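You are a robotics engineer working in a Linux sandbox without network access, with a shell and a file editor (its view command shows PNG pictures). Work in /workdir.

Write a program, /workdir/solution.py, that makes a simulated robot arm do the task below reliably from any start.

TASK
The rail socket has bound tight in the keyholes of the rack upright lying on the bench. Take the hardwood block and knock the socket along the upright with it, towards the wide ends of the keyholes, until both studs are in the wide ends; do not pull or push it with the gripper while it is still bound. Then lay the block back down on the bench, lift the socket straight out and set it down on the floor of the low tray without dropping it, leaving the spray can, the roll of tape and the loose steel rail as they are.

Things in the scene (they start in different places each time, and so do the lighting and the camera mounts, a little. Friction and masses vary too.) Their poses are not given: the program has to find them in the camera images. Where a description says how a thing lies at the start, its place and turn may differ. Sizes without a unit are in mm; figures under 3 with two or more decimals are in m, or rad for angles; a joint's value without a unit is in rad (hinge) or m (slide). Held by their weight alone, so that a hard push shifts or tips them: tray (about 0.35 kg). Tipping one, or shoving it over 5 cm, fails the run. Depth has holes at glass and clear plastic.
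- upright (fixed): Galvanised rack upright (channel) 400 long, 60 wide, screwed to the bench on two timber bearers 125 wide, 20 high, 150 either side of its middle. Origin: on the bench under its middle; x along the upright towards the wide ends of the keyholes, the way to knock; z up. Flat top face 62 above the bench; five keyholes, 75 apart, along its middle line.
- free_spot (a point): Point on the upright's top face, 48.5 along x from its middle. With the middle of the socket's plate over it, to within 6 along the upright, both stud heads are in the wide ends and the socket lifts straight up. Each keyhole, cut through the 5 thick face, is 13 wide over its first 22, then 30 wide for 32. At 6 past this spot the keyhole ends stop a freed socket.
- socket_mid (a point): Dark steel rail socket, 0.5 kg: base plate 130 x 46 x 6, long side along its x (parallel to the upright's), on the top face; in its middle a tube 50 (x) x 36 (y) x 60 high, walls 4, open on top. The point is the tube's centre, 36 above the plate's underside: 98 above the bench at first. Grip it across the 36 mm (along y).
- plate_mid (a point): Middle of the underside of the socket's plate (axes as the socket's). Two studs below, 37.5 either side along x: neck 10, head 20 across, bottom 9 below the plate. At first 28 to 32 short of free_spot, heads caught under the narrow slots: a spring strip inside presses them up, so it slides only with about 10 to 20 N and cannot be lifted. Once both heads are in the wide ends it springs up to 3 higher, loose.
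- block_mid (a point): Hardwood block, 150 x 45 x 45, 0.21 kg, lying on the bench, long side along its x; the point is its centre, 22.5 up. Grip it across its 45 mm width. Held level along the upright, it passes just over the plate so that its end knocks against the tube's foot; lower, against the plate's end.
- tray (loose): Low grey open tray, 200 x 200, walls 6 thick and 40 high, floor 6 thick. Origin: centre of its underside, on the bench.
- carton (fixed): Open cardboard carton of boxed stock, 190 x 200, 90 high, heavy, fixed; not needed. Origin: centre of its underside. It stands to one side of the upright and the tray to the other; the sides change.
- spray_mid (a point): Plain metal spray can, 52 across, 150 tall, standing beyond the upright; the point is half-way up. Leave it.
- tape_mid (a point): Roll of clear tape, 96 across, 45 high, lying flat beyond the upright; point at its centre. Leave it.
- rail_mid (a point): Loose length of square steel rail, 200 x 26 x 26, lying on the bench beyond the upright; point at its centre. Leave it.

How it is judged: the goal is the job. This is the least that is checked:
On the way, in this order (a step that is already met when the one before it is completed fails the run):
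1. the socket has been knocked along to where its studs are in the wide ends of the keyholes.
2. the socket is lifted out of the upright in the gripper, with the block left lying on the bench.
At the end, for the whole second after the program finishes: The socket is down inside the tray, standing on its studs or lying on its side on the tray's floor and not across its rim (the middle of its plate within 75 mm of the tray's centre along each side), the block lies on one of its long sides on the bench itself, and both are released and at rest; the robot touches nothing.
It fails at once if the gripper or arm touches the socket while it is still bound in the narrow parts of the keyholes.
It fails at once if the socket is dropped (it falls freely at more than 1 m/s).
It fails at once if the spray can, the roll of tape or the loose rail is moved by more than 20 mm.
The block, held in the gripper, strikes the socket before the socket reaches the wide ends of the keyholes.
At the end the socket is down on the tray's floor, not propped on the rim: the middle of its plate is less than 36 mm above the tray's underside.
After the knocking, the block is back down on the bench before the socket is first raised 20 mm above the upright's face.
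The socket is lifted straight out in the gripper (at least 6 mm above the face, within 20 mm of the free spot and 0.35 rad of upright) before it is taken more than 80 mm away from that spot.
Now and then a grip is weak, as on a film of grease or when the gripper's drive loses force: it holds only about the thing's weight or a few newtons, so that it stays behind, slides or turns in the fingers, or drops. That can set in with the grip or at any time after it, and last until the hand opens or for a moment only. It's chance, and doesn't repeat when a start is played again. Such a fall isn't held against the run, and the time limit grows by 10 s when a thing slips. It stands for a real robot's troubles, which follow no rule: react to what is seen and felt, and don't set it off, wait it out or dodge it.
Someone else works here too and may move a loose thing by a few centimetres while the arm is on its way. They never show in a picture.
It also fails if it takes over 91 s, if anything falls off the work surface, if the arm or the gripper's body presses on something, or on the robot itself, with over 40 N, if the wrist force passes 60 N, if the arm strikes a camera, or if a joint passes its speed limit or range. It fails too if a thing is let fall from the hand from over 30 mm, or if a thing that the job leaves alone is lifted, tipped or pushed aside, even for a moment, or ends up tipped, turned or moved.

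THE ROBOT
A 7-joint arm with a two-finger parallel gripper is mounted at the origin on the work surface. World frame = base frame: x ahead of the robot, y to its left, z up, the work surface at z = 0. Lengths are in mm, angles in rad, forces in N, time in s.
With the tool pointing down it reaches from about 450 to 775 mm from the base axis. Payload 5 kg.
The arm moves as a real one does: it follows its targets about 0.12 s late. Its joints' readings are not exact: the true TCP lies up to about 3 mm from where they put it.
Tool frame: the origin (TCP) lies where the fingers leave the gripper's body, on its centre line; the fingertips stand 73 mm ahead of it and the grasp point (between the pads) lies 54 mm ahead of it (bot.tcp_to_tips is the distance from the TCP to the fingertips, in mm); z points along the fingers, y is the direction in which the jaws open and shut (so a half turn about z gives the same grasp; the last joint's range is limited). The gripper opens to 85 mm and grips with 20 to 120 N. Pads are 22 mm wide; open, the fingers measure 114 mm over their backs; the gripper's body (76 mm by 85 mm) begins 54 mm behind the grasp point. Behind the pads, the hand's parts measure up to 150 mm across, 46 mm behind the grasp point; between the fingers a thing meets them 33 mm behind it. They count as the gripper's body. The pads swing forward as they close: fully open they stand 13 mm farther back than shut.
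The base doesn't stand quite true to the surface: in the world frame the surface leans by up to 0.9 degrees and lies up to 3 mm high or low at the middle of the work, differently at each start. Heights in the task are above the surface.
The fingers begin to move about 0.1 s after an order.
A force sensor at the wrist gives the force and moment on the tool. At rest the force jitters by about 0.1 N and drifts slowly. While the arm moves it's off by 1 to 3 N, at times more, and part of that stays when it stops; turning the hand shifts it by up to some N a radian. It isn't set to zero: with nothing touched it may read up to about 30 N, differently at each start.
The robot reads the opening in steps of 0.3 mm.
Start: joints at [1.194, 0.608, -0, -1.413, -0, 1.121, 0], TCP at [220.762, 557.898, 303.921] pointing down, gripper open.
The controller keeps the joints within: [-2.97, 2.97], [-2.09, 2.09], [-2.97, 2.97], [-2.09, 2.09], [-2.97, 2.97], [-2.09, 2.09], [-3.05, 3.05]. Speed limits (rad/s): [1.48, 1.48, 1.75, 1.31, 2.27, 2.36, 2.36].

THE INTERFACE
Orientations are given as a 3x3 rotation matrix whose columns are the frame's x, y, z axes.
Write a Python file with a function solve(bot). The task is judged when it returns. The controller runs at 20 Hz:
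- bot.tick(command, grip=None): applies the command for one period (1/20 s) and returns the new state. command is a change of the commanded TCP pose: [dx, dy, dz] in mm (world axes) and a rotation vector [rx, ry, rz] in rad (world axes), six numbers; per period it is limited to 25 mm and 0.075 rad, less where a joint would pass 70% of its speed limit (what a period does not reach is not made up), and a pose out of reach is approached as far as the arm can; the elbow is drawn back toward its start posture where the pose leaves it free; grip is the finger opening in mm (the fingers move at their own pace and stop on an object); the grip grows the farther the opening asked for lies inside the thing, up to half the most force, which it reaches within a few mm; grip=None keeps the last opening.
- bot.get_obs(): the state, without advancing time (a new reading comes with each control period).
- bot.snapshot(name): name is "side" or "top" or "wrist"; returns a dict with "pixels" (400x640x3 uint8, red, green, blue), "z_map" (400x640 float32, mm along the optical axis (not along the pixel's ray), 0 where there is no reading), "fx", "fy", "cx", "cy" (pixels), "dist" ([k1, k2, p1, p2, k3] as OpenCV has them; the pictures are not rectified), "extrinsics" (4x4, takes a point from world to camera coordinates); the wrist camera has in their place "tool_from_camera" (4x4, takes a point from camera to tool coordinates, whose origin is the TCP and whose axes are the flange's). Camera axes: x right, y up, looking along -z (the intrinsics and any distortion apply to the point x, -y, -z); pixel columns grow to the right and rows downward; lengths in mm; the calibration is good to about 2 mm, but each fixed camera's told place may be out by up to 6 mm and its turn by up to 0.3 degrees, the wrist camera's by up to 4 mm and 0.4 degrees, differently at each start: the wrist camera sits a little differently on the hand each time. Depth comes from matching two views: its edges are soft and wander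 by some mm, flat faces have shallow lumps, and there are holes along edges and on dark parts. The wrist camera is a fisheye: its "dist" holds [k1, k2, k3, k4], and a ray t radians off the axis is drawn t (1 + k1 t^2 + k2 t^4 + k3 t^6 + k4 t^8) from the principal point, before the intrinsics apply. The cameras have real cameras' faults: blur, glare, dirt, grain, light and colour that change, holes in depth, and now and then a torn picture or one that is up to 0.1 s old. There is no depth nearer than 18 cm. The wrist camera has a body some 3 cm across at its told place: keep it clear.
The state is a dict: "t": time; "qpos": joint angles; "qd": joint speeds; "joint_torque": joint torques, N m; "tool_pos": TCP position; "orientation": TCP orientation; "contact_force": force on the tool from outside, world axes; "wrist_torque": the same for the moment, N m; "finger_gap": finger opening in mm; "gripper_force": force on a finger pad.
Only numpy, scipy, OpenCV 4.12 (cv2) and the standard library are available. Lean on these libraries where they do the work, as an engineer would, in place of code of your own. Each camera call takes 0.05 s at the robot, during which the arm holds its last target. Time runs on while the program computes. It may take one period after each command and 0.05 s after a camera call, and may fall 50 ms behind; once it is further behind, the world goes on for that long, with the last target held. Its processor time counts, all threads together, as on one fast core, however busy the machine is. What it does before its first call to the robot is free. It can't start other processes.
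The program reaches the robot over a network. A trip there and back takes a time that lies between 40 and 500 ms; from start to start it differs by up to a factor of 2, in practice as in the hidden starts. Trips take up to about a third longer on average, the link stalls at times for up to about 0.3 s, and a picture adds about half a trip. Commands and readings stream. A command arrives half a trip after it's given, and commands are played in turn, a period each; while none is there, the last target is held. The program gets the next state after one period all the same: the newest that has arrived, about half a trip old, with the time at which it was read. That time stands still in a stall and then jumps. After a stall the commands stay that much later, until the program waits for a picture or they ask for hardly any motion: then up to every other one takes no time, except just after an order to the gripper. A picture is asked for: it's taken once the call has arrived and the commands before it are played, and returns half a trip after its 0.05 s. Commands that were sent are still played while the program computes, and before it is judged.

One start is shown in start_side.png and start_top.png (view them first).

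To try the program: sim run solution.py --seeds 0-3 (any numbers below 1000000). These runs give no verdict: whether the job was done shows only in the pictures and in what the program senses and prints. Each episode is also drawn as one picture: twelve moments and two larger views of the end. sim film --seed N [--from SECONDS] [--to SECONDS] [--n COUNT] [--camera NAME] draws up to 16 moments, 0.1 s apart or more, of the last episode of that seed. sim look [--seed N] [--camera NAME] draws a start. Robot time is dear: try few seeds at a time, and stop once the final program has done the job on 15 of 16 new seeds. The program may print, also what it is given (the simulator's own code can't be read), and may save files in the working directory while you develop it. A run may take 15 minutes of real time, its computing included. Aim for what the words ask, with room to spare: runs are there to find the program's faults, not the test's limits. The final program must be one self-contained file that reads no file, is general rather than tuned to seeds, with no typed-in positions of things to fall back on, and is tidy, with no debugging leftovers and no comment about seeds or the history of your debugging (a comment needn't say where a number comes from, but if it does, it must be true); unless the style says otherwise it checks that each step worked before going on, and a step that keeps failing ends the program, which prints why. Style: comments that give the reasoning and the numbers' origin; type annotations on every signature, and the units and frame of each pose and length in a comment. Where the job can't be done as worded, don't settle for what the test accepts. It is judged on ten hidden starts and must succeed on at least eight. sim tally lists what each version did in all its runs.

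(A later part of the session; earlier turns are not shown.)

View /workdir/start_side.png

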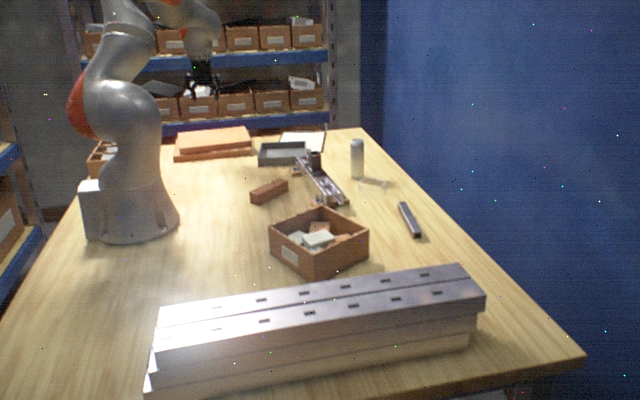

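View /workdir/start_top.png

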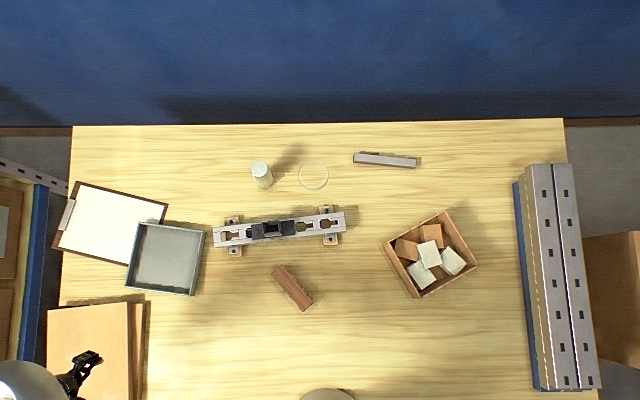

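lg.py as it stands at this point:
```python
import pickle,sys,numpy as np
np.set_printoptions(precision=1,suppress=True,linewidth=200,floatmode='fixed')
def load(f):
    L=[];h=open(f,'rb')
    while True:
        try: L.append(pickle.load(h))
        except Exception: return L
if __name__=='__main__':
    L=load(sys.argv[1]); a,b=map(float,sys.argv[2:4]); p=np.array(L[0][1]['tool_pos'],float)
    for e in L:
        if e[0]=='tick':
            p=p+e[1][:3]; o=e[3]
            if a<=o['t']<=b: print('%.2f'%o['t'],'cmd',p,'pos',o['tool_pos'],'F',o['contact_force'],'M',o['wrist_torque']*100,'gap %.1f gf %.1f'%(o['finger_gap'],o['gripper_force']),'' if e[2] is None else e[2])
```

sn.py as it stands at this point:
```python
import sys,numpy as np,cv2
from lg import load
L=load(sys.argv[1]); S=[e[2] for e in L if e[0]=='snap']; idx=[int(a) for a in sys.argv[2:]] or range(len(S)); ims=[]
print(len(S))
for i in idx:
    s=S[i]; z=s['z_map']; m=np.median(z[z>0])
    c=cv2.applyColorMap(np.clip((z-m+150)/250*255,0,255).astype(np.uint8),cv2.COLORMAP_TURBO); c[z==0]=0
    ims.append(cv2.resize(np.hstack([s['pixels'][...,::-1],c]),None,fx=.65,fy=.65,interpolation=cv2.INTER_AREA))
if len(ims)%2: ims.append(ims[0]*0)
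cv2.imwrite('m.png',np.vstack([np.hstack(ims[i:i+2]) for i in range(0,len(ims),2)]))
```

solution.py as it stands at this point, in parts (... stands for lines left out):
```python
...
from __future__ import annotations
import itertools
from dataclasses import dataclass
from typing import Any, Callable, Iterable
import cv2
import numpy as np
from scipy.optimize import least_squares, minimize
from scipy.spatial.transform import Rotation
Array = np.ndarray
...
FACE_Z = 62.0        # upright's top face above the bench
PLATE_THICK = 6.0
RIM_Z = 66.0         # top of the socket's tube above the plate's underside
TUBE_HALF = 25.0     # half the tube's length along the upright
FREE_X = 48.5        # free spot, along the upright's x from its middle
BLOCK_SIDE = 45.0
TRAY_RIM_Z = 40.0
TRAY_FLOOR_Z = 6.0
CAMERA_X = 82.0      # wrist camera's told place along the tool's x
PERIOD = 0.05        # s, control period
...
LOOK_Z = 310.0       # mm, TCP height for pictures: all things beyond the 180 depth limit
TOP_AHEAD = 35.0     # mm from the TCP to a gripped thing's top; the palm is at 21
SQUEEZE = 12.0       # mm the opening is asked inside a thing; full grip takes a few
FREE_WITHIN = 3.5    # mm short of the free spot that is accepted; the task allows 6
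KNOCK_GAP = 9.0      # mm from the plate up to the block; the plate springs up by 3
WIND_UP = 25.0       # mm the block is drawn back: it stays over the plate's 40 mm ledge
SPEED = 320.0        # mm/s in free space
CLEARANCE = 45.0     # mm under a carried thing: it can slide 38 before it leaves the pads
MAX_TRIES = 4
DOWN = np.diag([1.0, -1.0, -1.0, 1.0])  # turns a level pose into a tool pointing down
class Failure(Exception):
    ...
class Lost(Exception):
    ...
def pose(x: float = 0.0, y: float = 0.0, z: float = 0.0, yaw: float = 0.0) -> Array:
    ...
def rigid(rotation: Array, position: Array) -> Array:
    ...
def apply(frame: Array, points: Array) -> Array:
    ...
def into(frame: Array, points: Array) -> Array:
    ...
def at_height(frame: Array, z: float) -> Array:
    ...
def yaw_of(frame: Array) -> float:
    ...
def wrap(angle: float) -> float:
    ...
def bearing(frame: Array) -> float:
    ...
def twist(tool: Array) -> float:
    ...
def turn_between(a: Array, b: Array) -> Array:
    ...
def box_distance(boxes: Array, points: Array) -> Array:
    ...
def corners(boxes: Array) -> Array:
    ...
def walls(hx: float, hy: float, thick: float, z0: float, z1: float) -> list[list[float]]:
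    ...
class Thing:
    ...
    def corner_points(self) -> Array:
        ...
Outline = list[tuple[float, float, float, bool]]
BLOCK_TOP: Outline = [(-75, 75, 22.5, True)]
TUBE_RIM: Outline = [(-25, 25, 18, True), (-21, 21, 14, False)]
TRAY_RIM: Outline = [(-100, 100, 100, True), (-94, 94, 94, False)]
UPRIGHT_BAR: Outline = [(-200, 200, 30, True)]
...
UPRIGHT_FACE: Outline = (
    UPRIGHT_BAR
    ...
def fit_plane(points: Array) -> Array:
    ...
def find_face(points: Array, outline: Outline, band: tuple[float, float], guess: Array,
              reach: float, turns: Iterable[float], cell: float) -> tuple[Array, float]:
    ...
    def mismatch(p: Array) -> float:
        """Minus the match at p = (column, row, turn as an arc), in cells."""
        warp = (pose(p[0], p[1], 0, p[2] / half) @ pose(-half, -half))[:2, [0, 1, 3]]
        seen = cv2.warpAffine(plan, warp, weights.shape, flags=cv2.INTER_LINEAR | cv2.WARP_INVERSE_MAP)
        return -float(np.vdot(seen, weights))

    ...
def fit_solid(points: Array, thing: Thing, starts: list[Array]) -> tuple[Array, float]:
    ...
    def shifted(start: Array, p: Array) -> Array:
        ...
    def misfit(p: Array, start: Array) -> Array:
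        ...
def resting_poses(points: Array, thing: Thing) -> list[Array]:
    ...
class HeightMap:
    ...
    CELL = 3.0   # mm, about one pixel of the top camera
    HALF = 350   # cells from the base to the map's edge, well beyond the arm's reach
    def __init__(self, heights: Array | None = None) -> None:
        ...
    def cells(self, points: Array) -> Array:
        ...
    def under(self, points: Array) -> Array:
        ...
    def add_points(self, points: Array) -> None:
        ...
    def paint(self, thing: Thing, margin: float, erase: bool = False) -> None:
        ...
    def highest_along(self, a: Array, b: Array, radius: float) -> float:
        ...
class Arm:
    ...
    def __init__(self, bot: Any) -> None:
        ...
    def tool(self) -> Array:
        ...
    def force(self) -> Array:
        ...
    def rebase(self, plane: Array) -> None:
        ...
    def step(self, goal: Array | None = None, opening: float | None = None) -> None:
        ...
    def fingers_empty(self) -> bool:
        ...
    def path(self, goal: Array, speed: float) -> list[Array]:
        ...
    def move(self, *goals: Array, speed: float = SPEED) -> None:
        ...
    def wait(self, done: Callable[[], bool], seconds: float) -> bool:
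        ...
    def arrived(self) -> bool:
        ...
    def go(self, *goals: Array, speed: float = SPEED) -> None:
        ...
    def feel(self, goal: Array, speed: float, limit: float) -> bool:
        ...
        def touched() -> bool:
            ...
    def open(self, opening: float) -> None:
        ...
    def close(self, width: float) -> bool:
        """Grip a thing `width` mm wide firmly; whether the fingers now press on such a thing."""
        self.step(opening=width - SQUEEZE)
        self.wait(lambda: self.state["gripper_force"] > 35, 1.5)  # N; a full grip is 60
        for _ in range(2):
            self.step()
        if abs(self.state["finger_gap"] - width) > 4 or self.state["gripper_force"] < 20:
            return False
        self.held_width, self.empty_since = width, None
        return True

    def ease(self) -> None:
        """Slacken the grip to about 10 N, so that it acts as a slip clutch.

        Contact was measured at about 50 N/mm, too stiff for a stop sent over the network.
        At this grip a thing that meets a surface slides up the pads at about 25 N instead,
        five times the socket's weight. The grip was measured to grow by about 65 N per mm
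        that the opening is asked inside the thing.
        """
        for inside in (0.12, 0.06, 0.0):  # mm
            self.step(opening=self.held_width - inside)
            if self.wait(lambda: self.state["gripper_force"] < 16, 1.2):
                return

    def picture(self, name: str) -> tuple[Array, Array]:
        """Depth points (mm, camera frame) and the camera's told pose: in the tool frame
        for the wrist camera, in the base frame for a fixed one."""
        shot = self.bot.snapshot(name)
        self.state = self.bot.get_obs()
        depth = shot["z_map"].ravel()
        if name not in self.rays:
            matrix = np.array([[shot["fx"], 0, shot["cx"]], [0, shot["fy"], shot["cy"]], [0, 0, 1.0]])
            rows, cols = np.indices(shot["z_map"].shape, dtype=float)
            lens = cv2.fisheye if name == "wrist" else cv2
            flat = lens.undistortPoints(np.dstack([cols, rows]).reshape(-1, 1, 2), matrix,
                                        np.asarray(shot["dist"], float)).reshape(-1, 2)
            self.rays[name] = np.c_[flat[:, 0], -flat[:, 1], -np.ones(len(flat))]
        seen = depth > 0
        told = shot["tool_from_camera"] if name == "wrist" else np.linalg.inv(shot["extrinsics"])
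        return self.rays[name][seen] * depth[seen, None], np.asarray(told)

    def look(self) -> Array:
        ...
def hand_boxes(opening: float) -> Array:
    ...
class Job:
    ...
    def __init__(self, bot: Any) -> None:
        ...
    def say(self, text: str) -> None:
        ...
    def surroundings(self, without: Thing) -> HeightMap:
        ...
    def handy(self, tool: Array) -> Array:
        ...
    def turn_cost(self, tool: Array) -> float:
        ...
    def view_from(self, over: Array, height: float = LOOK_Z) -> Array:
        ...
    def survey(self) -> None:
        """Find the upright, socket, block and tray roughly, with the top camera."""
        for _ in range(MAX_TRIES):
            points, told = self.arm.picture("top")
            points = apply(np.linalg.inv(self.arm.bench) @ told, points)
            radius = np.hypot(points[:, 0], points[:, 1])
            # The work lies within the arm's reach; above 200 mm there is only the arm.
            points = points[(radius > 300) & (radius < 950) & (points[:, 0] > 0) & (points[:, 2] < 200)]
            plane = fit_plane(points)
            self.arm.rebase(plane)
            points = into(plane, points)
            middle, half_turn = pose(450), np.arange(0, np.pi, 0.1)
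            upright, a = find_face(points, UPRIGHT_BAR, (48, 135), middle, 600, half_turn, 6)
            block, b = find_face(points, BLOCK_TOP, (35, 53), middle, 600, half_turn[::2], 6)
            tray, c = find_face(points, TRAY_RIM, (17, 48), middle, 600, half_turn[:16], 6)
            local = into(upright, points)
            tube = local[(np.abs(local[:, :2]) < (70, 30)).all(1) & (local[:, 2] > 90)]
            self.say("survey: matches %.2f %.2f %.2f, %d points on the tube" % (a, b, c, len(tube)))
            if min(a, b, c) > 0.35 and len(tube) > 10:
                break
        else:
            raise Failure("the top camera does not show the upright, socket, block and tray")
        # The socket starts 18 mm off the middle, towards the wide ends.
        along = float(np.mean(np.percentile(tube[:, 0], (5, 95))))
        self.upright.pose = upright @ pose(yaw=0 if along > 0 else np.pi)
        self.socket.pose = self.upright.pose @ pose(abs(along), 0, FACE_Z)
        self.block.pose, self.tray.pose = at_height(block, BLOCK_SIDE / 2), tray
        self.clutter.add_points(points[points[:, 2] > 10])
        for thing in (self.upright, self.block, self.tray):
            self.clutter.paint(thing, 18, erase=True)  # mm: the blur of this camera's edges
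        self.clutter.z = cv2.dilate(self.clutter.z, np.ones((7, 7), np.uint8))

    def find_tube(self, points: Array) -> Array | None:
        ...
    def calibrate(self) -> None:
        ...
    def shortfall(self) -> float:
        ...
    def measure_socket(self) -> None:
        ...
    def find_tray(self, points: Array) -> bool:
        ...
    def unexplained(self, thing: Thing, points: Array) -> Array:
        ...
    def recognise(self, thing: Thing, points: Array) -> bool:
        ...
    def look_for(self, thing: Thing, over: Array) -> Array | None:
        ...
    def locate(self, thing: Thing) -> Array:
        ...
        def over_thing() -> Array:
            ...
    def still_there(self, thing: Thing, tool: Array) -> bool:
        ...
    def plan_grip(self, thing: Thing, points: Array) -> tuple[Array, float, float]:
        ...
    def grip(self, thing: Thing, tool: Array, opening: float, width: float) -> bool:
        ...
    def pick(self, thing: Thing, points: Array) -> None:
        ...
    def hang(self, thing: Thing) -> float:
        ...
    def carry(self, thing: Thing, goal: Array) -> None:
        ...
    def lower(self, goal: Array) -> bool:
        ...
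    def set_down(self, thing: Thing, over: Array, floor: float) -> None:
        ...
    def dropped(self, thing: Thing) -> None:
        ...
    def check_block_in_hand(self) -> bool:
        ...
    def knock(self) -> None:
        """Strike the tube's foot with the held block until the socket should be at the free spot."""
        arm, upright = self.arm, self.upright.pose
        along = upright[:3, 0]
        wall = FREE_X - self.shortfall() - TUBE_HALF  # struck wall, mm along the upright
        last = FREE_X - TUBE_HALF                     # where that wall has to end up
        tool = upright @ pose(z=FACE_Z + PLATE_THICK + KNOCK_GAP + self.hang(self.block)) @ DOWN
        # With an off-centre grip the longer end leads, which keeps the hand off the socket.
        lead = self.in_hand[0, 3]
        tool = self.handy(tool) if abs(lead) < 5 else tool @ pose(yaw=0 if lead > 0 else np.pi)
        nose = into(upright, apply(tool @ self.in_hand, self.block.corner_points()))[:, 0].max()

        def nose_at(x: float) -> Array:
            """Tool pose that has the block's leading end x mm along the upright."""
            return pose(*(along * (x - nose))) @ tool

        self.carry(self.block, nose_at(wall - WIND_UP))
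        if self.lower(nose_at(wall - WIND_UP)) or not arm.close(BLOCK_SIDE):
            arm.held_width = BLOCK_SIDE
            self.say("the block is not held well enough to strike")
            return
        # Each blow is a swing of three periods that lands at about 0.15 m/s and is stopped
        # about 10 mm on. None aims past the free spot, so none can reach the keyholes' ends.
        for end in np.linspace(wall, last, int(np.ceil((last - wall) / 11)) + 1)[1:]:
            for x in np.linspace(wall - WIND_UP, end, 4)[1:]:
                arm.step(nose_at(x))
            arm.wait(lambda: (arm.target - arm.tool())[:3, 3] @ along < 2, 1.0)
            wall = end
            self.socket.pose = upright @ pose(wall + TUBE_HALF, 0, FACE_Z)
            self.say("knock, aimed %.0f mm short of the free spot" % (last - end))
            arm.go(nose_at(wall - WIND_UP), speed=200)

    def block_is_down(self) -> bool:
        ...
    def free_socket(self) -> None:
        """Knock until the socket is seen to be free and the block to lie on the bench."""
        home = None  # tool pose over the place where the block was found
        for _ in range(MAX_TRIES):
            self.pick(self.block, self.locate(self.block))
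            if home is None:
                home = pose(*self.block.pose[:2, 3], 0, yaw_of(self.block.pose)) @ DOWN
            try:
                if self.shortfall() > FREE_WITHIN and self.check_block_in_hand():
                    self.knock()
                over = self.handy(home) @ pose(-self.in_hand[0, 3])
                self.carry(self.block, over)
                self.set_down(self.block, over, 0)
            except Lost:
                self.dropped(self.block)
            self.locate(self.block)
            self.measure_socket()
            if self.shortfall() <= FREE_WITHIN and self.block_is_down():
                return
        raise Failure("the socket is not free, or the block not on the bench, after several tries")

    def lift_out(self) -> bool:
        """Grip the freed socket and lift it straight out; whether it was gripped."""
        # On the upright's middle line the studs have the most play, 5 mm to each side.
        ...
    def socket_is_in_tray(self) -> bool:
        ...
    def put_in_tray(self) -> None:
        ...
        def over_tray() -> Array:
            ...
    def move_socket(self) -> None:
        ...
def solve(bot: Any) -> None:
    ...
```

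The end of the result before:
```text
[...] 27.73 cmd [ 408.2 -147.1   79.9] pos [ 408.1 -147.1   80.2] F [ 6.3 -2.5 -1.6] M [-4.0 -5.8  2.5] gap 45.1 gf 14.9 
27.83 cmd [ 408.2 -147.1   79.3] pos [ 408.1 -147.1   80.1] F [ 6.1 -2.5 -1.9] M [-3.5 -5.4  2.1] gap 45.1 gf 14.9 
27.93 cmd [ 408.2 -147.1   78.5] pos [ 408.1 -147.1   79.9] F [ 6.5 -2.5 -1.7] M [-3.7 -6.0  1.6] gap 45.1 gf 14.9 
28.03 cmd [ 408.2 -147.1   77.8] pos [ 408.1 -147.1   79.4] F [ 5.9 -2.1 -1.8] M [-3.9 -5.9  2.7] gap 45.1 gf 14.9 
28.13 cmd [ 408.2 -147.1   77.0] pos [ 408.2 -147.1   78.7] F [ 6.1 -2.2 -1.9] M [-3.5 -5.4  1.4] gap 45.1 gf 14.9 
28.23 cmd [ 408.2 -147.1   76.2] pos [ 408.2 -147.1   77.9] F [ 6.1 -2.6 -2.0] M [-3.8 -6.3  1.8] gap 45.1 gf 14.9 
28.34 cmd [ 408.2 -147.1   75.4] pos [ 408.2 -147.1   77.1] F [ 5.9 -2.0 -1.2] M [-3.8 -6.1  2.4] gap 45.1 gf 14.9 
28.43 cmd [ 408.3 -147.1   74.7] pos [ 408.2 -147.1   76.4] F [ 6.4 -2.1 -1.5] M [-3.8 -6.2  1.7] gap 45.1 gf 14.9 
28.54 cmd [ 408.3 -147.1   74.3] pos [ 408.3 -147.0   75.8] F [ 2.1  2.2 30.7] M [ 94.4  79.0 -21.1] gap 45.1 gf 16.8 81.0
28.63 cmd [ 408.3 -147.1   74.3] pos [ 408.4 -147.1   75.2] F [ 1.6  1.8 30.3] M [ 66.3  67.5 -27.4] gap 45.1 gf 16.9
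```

```bash
cd /workdir; cat > edlib.py <<'E'
s=open('solution.py').read()
def between(a,b,new):
    global s
    i=s.index(a); j=s.index(b,i); s=s[:i]+new+s[j:]
def rep(a,b):
    global s
    assert s.count(a)==1,(s.count(a),a); s=s.replace(a,b)
def save(): open('solution.py','w').write(s)
E
cat > ed.py <<'E'
from edlib import *
rep('cv2.INTER_LINEAR | cv2.WARP_INVERSE_MAP','cv2.INTER_CUBIC | cv2.WARP_INVERSE_MAP')
rep('''        self.step(opening=width - SQUEEZE)
''','''        # The pads swing forward as they close, so shutting at full pace (7 mm a period)
        # would slam the thing onto its support. The last 6 mm are taken slowly.
        opening = self.state["finger_gap"]
        while opening > width - 1:
            opening -= 7 if opening > width + 11 else 1.5
            self.step(opening=opening)
        self.step(opening=width - SQUEEZE)
''')
between('        for inside in (0.12','    def picture(','''        opening = self.held_width - 0.12
        for _ in range(4):
            before = self.state["gripper_force"]
            self.step(opening=opening)
            self.wait(lambda: self.state["gripper_force"] < max(before - 1.5, 13), 1.2)
            for _ in range(2):
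                self.step()
            if self.state["gripper_force"] < 13:
                return
            opening += min(self.state["gripper_force"] - 9, 15) / 65

''')
rep("last = FREE_X - TUBE_HALF                     # where that wall has to end up",
    "last = FREE_X - TUBE_HALF - 1.5  # last blow's aim; a freed socket coasts on 1 to 3 mm")
rep('''self.say("knock, aimed %.0f mm short of the free spot" % (last - end))''','''self.say("knock, aimed %.1f mm short of the free spot" % self.shortfall())''')
between('        home = None  #','        raise Failure("the socket is not free','''        home = None  # tool pose over the place where the block was found
        points = self.locate(self.block)
        for _ in range(MAX_TRIES):
            self.pick(self.block, points)
            if home is None:
                home = pose(*self.block.pose[:2, 3], 0, yaw_of(self.block.pose)) @ DOWN
            struck = False
            try:
                if self.shortfall() > FREE_WITHIN and self.check_block_in_hand():
                    struck = True
                    self.knock()
                over = self.handy(home) @ pose(-self.in_hand[0, 3])
                self.carry(self.block, over)
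                self.set_down(self.block, over, 0)
            except Lost:
                self.dropped(self.block)
            points = self.locate(self.block)
            if struck:
                self.measure_socket()
            if self.shortfall() <= FREE_WITHIN and self.block_is_down():
                return
''')
save()
E
python3 ed.py
cat > t2.py <<'E'
import glob,numpy as np,solution as S
from lg import load
seen=set()
for f in sorted(glob.glob('data/r_*')):
    L=load(f); sn=[e[2] for e in L if e[0]=='snap']
    if not sn: continue
    k=tuple(np.round(sn[0]['extrinsics'][:3,3]))
    if k in seen: continue
    seen.add(k)
    class B:
        def get_obs(s): return L[0][1]
        def snapshot(s,n): return sn[0]
    calls=[]; ff=S.find_face
    def spy(*a):
        r=ff(*a); calls.append((a,r)); return r
    S.find_face=spy; j=S.Job(B()); j.say=lambda t:0; j.survey(); S.find_face=ff
    out=[]
    for a,(p,m) in calls:
        l=S.into(p,a[0]); o=a[1][0]; keep=~((abs(l[:,0])<o[1]+15)&(abs(l[:,1])<o[2]+15))
        out.append('%.2f/%.2f'%(m,ff(a[0][keep],*a[1:])[1]))
    print(f,out,'tube x %.1f'%S.into(j.upright.pose,j.socket.pose[:3,3])[0],'yaw %.2f'%S.yaw_of(j.upright.pose))
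E
python3 t2.py
```

```text
data/r_14187897.pkl ['0.77/0.33', '0.78/0.48', '0.85/0.43'] tube x 17.1 yaw 1.84
data/r_14302419.pkl ['0.83/0.35', '0.79/0.44', '0.86/0.39'] tube x 16.6 yaw 1.62
data/r_14583810.pkl ['0.81/0.36', '0.78/0.42', '0.81/0.40'] tube x 19.2 yaw 1.31
data/r_14583897.pkl ['0.83/0.35', '0.77/0.42', '0.81/0.38'] tube x 18.8 yaw 1.32
```

```bash
cd /workdir; sed -i 's/min(a, b, c) > 0.35/min(a, b, c) > 0.5/' solution.py
cat > inj.txt <<'E'

# ---- development fault injection ----
_F={'n':0,'at':None,'last':None}
def _hook(name):
    orig=getattr(Job,name)
    def f(self,*a):
        _F['n']+=1
        if _F['n']==NTH: _F['at']=DELAY; _F['w']=self.arm.held_width
        return orig(self,*a)
    setattr(Job,name,f)
_hook(HOOK)
_tick=_Rec.tick
def _t(s,c,grip=None):
    if grip is not None: _F['last']=grip
    if _F['at'] is not None:
        _F['at']-=1
        if -LEN<_F['at']<=0: grip=_F['w']+OPEN
        if _F['at']==0: print('INJECT')
        if _F['at']==-LEN: grip=_F['last']; _F['at']=None
    return _tick(s,c,grip)
_Rec.tick=_t
E
mk(){ (cat solution.py wrap.txt; echo "HOOK='$2';NTH=$3;DELAY=$4;LEN=$5;OPEN=$6"; cat inj.txt) > $1; }
mk a.py knock 1 62 8 2; mk b.py carry 3 28 8 2;  mk c.py carry 3 14 8 2
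sim run a.py --seeds 4; sim run b.py --seeds 5;  sim run c.py --seeds 6
```

```text
seed 4: ran (58.73 s, 0.83 s of it while the program computed)
  peaks (forces smoothed over 0.04 s; joint_speed as a share of its limit): {'wrist_N': 31.77, 'joint_speed': 0.57}
  printed:
    data/r_14713351.pkl
      0.2 s  survey: matches 0.81 0.78 0.81, 139 points on the tube
      6.8 s  camera error [-0.5 -1. ] mm; upright matches 0.70; socket 29.7 mm short
      8.7 s  block at [422.2  39.3  22.8], 98 % of 9911 points fit
     14.1 s  block's end +2.4 mm from where it was expected
    INJECT
     17.6 s  the block slipped from the fingers
     19.3 s  block at [554.2 -56.3  88.1], 97 % of 14988 points fit
     20.7 s  socket -29.4 mm from the free spot, 0.4 mm above the face
     26.1 s  block's end +2.1 mm from where it was expected
     30.7 s  knock, aimed 20.1 mm short of the free spot
     31.8 s  knock, aimed 10.8 mm short of the free spot
     33.0 s  knock, aimed 1.5 mm short of the free spot
     40.0 s  block touched down +0.2 mm from the expected height
     42.5 s  block at [420.   41.2  22.8], 98 % of 9896 points fit
     44.3 s  socket +0.2 mm from the free spot, 3.1 mm above the face
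     50.9 s  tray matches 0.44, 6 mm from its last place
     54.6 s  socket touched down +0.8 mm from the expected height
     57.0 s  tray matches 0.80, 1 mm from its last place
     57.0 s  socket at [398.1 323.9  16. ], 96 % of 6615 points fit
     57.0 s  done: the socket is in the tray and the block on the bench
seed 4 drawn, picture: /workdir/pics/film_13_4.png
1 run
seed 5: ran (60.99 s, 1.25 s of it while the program computed)
  peaks (forces smoothed over 0.04 s; joint_speed as a share of its limit): {'wrist_N': 25.45, 'joint_speed': 0.57}
  printed:
    data/r_14764999.pkl
      0.2 s  survey: matches 0.78 0.77 0.84, 184 points on the tube
      7.0 s  camera error [-2.6 -1.7] mm; upright matches 0.72; socket 31.6 mm short
      9.4 s  block at [438.6  89.6  22.8], 98 % of 9975 points fit
     15.0 s  block's end +1.3 mm from where it was expected
     20.8 s  knock, aimed 21.6 mm short of the free spot
     22.1 s  knock, aimed 11.5 mm short of the free spot
     23.4 s  knock, aimed 1.5 mm short of the free spot
     30.0 s  block touched down +0.3 mm from the expected height
     32.6 s  block at [437.   89.6  22.9], 99 % of 9890 points fit
     35.0 s  socket -0.3 mm from the free spot, 2.8 mm above the face
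    INJECT
     41.1 s  the socket slipped from the fingers
     43.4 s  socket at [ 486.4 -124.9   27.2], 92 % of 6598 points fit
     44.8 s  socket at [ 485.6 -124.7   23.2], 95 % of 5776 points fit
     52.2 s  tray matches 0.39, 3 mm from its last place
     55.8 s  socket touched down +0.6 mm from the expected height
     59.3 s  tray matches 0.79, 1 mm from its last place
     59.3 s  socket at [ 356.7 -282.9   29. ], 96 % of 6187 points fit
     59.3 s  done: the socket is in the tray and the block on the bench
seed 5 drawn, picture: /workdir/pics/film_14_5.png
1 run
seed 6: ran (52.35 s, 1.48 s of it while the program computed)
  peaks (forces smoothed over 0.04 s; joint_speed as a share of its limit): {'wrist_N': 25.46, 'joint_speed': 0.57}
  printed:
    data/r_14820721.pkl
      0.1 s  survey: matches 0.82 0.78 0.85, 132 points on the tube
      6.7 s  camera error [-0.1 -2.1] mm; upright matches 0.73; socket 28.1 mm short
      8.3 s  block at [444.1  48.8  22.6], 98 % of 9765 points fit
     13.8 s  block's end +2.7 mm from where it was expected
     18.9 s  knock, aimed 19.2 mm short of the free spot
     20.4 s  knock, aimed 10.4 mm short of the free spot
     21.6 s  knock, aimed 1.5 mm short of the free spot
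     27.3 s  block touched down +0.1 mm from the expected height
     29.6 s  block at [443.5  51.8  22.5], 98 % of 9811 points fit
     31.2 s  socket +0.1 mm from the free spot, 2.5 mm above the face
    INJECT
     36.0 s  the socket slipped from the fingers
     37.6 s  socket at [576.3  52.4  64.2], 96 % of 5235 points fit
     38.9 s  socket at [577.1  52.3  70.3], 97 % of 5955 points fit
     46.2 s  tray matches 0.42, 2 mm from its last place
     48.5 s  socket touched down +6.3 mm from the expected height
     50.6 s  tray matches 0.79, 1 mm from its last place
     50.6 s  socket at [ 538.  -318.8   15.3], 96 % of 6792 points fit
     50.6 s  done: the socket is in the tray and the block on the bench
seed 6 drawn, picture: /workdir/pics/film_15_6.png
1 run
```

View /workdir/pics/film_14_5.png

```bash
cd /workdir; python3 sn.py data/r_14820721.pkl 7 8 9 10 11 12; python3 lg.py data/r_14820721.pkl 39.5 49 | cut -c1-200|awk 'NR%3==0'
```

View /workdir/m.png

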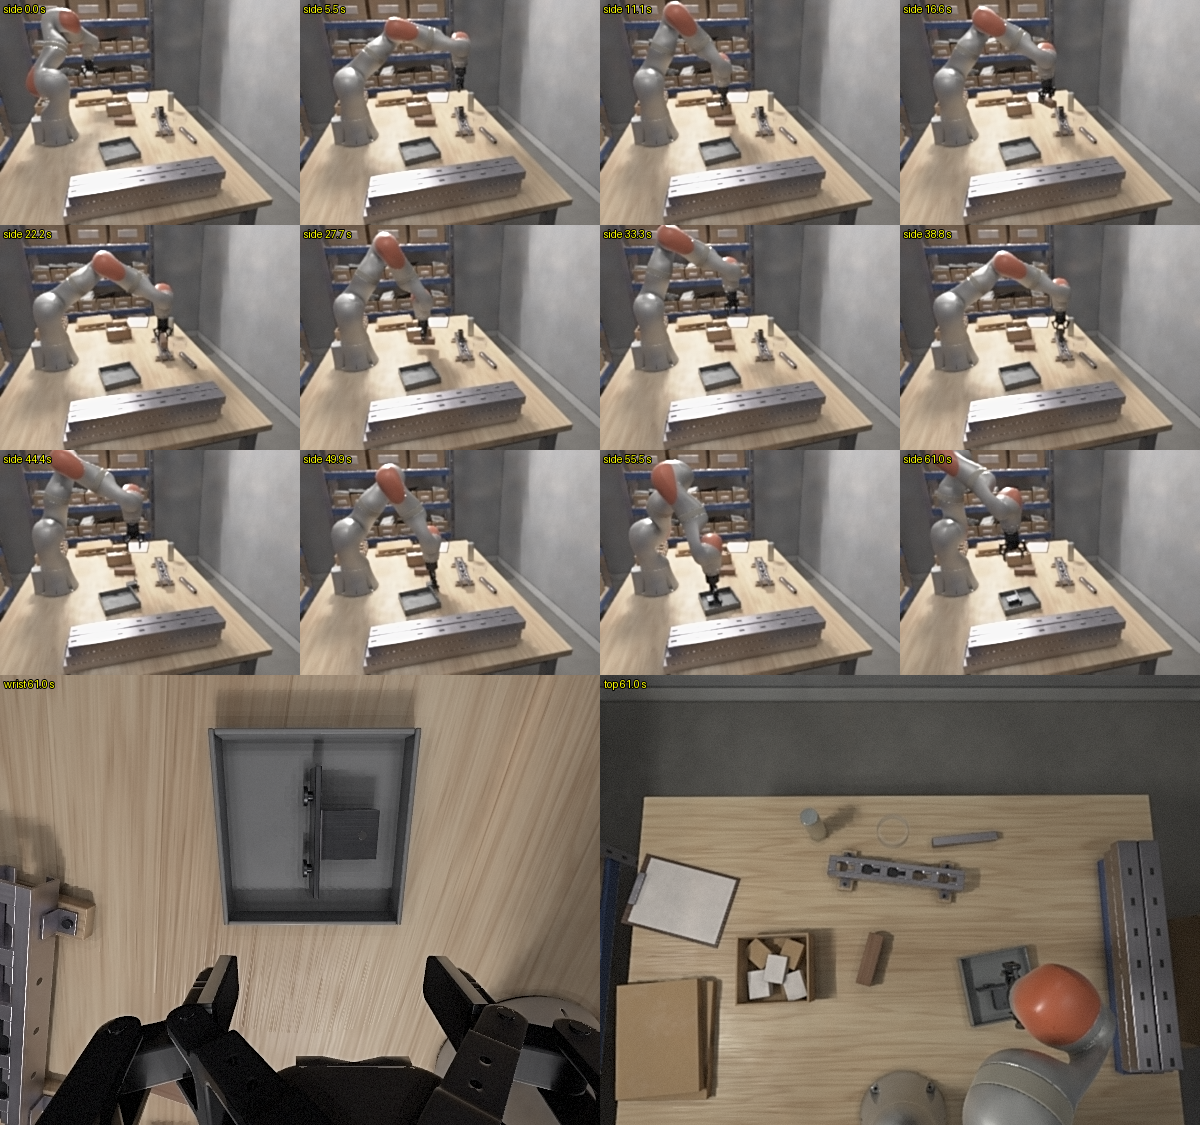

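```text
13
39.62 cmd [579.3  52.8 286.2] pos [580.6  76.0 307.5] F [-8.6 10.3  2.7] M [37.5 29.3 -5.4] gap 62.0 gf 0.0 
39.77 cmd [579.1  48.0 281.7] pos [579.7  58.5 291.4] F [-9.3  9.0  0.3] M [26.3 29.4 -6.9] gap 62.0 gf 0.0 
39.92 cmd [579.1  48.0 281.7] pos [579.1  49.1 282.8] F [-8.5  9.9  0.8] M [26.4 30.4 -7.3] gap 62.0 gf 0.0 
40.07 cmd [579.1  48.0 281.7] pos [579.1  48.0 281.8] F [-8.9 10.1  2.0] M [30.5 30.0 -6.6] gap 62.0 gf 0.0 
40.40 cmd [579.1  48.1 275.1] pos [579.1  47.9 281.7] F [-8.8 10.3  2.0] M [31.9 29.9 -7.1] gap 62.0 gf 0.0 
40.56 cmd [578.9  48.6 250.8] pos [579.2  48.1 278.1] F [-8.7  9.9  3.6] M [31.8 30.1 -6.9] gap 72.0 gf 0.0 
40.71 cmd [578.7  49.0 230.9] pos [579.1  48.4 259.1] F [-9.3  9.2  2.5] M [31.1 28.8 -6.8] gap 72.0 gf 0.0 
40.86 cmd [578.7  49.0 228.7] pos [578.8  48.9 237.0] F [-8.1 10.4  0.8] M [31.8 30.4 -7.0] gap 72.0 gf 0.0 
41.01 cmd [578.7  49.0 228.7] pos [578.6  49.0 229.4] F [-8.3 10.2  1.7] M [31.3 29.9 -6.4] gap 72.0 gf 0.0 
41.16 cmd [578.7  49.1 224.5] pos [578.7  49.1 228.7] F [-8.7  9.6  2.1] M [30.1 29.5 -5.8] gap 72.0 gf 0.0 
41.31 cmd [578.6  49.4 214.1] pos [578.8  49.1 226.1] F [-8.6  9.8  2.4] M [31.7 29.5 -6.6] gap 72.0 gf 0.0 
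41.46 cmd [578.5  49.6 201.6] pos [578.7  49.3 217.9] F [-8.3 10.2  2.6] M [31.1 30.1 -6.9] gap 72.0 gf 0.0 
41.61 cmd [578.5  49.9 189.1] pos [578.6  49.5 205.9] F [-8.2 11.0  2.1] M [31.7 29.5 -7.8] gap 72.0 gf 0.0 
41.76 cmd [578.4  50.0 180.8] pos [578.5  49.8 193.4] F [-7.9 10.0  3.1] M [31.8 30.1 -7.4] gap 72.0 gf 0.0 
41.91 cmd [578.4  50.1 178.7] pos [578.4  50.0 183.5] F [-8.7 10.2  1.0] M [30.6 29.6 -6.5] gap 72.0 gf 0.0 
42.05 cmd [578.4  50.1 178.7] pos [578.3  50.1 179.3] F [-9.1  9.8  1.4] M [30.4 29.9 -6.9] gap 72.0 gf 0.0 
42.21 cmd [578.4  50.1 178.7] pos [578.4  50.1 178.7] F [-8.9 10.5  2.0] M [31.8 30.5 -6.7] gap 72.0 gf 0.0 50.980000000000004
42.36 cmd [578.4  50.1 178.7] pos [578.4  50.1 178.7] F [-8.9 10.2  1.9] M [31.7 30.2 -6.7] gap 58.4 gf 0.0 40.980000000000004
42.51 cmd [578.4  50.1 178.7] pos [578.4  50.1 178.7] F [-8.7 10.2  1.9] M [31.6 29.9 -6.7] gap 41.9 gf 0.0 36.480000000000004
42.66 cmd [578.4  50.1 178.7] pos [578.5  50.1 178.8] F [-3.8 10.9  3.1] M [ 48.6 -46.3  -9.6] gap 37.5 gf 1.3 
42.81 cmd [578.4  50.1 178.7] pos [578.5  50.1 178.9] F [-9.7 10.0  9.1] M [37.4 62.3 -1.8] gap 35.1 gf 59.9 
42.96 cmd [578.4  50.1 180.6] pos [578.5  50.1 178.9] F [-9.4 10.1  9.4] M [35.9 63.6 -2.1] gap 35.1 gf 60.0 
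43.11 cmd [578.6  50.0 197.7] pos [578.3  50.1 179.6] F [-9.0  9.9 -5.0] M [29.9 30.2 -7.4] gap 35.1 gf 60.2 
43.26 cmd [578.7  50.0 218.7] pos [578.2  50.0 191.2] F [-9.1  9.9 -5.3] M [27.9 29.8 -6.8] gap 35.1 gf 60.2 
43.41 cmd [578.6  47.7 224.4] pos [578.6  50.0 211.7] F [-8.2 10.4 -2.8] M [28.0 29.0 -6.8] gap 35.1 gf 60.2 
43.55 cmd [577.0  27.5 224.4] pos [578.7  49.2 222.5] F [-8.8 12.2 -2.8] M [45.2 26.9 -7.4] gap 35.1 gf 60.2 
43.59 cmd [574.1 -10.7 224.3] pos [578.6  47.4 223.4] F [-8.4 12.4 -3.3] M [47.6 27.0 -6.7] gap 35.1 gf 60.2 
43.86 cmd [570.9 -51.2 224.2] pos [577.0  27.9 224.2] F [-8.2 12.5 -3.6] M [47.5 27.0 -8.9] gap 35.1 gf 60.2 
44.01 cmd [567.8 -91.7 224.2] pos [575.4   6.1 224.1] F [-8.3 11.3 -3.3] M [42.6 28.6 -8.7] gap 35.1 gf 60.2 
44.16 cmd [ 564.7 -132.2  224.1] pos [572.5 -33.0 224.1] F [-8.0  9.5 -2.1] M [30.5 29.8 -9.3] gap 35.1 gf 60.2 
44.31 cmd [ 561.5 -172.7  224.0] pos [569.4 -73.4 224.0] F [-8.6  9.9 -4.6] M [ 30.1  29.5 -10.6] gap 35.1 gf 60.3 
44.46 cmd [ 558.4 -213.2  224.0] pos [ 566.3 -113.8  223.9] F [-9.7 11.9 -2.9] M [ 30.6  28.7 -12.0] gap 35.1 gf 60.3 
44.61 cmd [ 555.2 -253.7  223.9] pos [ 563.1 -154.3  223.9] F [-8.2 10.8 -3.8] M [ 30.3  28.2 -12.8] gap 35.1 gf 60.3 
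44.76 cmd [ 552.1 -294.1  223.8] pos [ 560.0 -194.8  223.8] F [-6.8 10.2 -4.7] M [ 32.5  28.6 -14.3] gap 35.1 gf 60.3 
44.91 cmd [ 549.1 -332.4  223.8] pos [ 556.9 -235.2  223.7] F [-9.6 10.8 -5.3] M [ 30.3  28.2 -13.4] gap 35.1 gf 60.3 
45.06 cmd [ 547.6 -352.6  223.7] pos [ 553.7 -275.7  223.6] F [-8.0  9.3 -4.8] M [ 32.4  29.0 -15.3] gap 35.1 gf 60.3 
45.21 cmd [ 547.3 -354.9  217.6] pos [ 550.6 -315.6  223.6] F [-8.7  7.3 -3.3] M [ 17.2  29.2 -16.3] gap 35.1 gf 60.3 
45.35 cmd [ 547.2 -354.8  199.1] pos [ 548.2 -343.1  223.5] F [-9.1  7.4 -3.8] M [ 12.1  29.7 -16.8] gap 35.1 gf 60.3 
45.51 cmd [ 547.1 -354.8  186.7] pos [ 547.3 -354.0  221.1] F [-7.5  9.9 -1.7] M [ 26.2  30.9 -17.4] gap 35.1 gf 60.3 
45.66 cmd [ 547.1 -354.8  186.7] pos [ 547.2 -354.8  206.9] F [-8.2 11.2 -3.6] M [ 32.8  28.5 -17.8] gap 35.1 gf 60.3 
45.81 cmd [ 547.1 -354.8  186.7] pos [ 546.9 -354.6  191.0] F [-8.6 10.0 -4.4] M [ 31.4  27.5 -16.6] gap 35.1 gf 60.2 
45.96 cmd [ 547.1 -354.8  186.7] pos [ 546.9 -354.7  186.8] F [-7.9 10.3 -4.0] M [ 31.5  27.6 -17.3] gap 35.1 gf 60.2 
46.31 cmd [ 546.0 -348.9  183.5] pos [ 546.9 -354.7  186.5] F [-8.0 10.3 -3.5] M [ 32.5  28.4 -17.2] gap 35.1 gf 60.2 
46.46 cmd [ 542.9 -330.8  173.6] pos [ 546.4 -351.5  184.7] F [-7.4  7.5 -1.9] M [ 12.0  23.9 -16.1] gap 35.1 gf 60.2 
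46.61 cmd [ 540.8 -318.6  166.9] pos [ 543.8 -336.7  176.5] F [-8.6  9.8 -3.7] M [ 31.0  28.1 -16.2] gap 35.1 gf 60.2 
46.75 cmd [ 540.8 -318.6  166.9] pos [ 541.4 -322.4  168.8] F [-9.0 10.6 -4.7] M [ 50.0  31.7 -16.8] gap 35.1 gf 60.2 
46.91 cmd [ 540.8 -318.6  166.9] pos [ 540.7 -318.8  166.8] F [-8.1  9.8 -4.0] M [ 33.3  29.2 -16.7] gap 35.1 gf 60.2 35.88
47.06 cmd [ 540.8 -318.6  166.9] pos [ 540.6 -318.6  166.7] F [-8.3  9.9 -3.6] M [ 33.0  29.1 -17.4] gap 35.4 gf 38.2 
47.20 cmd [ 540.8 -318.6  166.5] pos [ 540.6 -318.5  166.7] F [-8.1  9.8 -3.6] M [ 30.6  27.7 -16.1] gap 36.0 gf 8.4 
47.36 cmd [ 540.7 -318.6  163.5] pos [ 540.6 -318.5  166.5] F [-8.1  9.7 -3.3] M [ 30.6  27.9 -16.9] gap 36.0 gf 8.4 
47.51 cmd [ 540.7 -318.6  157.9] pos [ 540.6 -318.5  164.4] F [-8.2 10.6 -3.2] M [ 32.6  28.7 -16.9] gap 36.0 gf 8.4 
47.66 cmd [ 540.6 -318.6  151.9] pos [ 540.6 -318.5  159.6] F [-8.1  9.7 -3.6] M [ 31.3  29.1 -16.2] gap 36.0 gf 8.4 
47.81 cmd [ 540.6 -318.6  145.9] pos [ 540.5 -318.5  153.7] F [-7.5 10.2 -3.5] M [ 32.4  28.7 -17.6] gap 36.0 gf 8.4 
47.96 cmd [ 540.5 -318.6  139.9] pos [ 540.5 -318.5  147.7] F [-7.9 10.5 -3.8] M [ 32.0  28.5 -17.5] gap 36.0 gf 8.4 
48.11 cmd [ 540.5 -318.5  133.9] pos [ 540.4 -318.5  141.7] F [-8.0 11.1 -3.4] M [ 32.5  29.2 -17.4] gap 36.0 gf 8.4 
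48.26 cmd [ 540.4 -318.5  128.9] pos [ 540.3 -318.5  135.7] F [-8.7  9.9 -3.2] M [ 32.9  29.1 -17.1] gap 36.0 gf 8.4 
48.41 cmd [ 540.4 -318.5  126.9] pos [ 540.3 -318.4  130.2] F [-8.0 10.5 -3.6] M [ 40.9  28.9 -18.1] gap 36.0 gf 8.5 
48.56 cmd [ 540.4 -318.5  126.9] pos [ 540.6 -318.6  128.0] F [-10.5  11.5  17.7] M [ 55.8  95.6 -24.0] gap 36.0 gf 8.2 
48.71 cmd [ 540.4 -318.5  126.9] pos [ 540.5 -318.6  127.1] F [-8.4 10.3  1.6] M [ 33.0  29.9 -17.3] gap 43.1 gf 0.0 
48.86 cmd [ 540.4 -318.5  126.9] pos [ 540.4 -318.5  126.9] F [-8.4 10.0  2.1] M [ 33.1  29.1 -16.9] gap 64.9 gf 0.0
```

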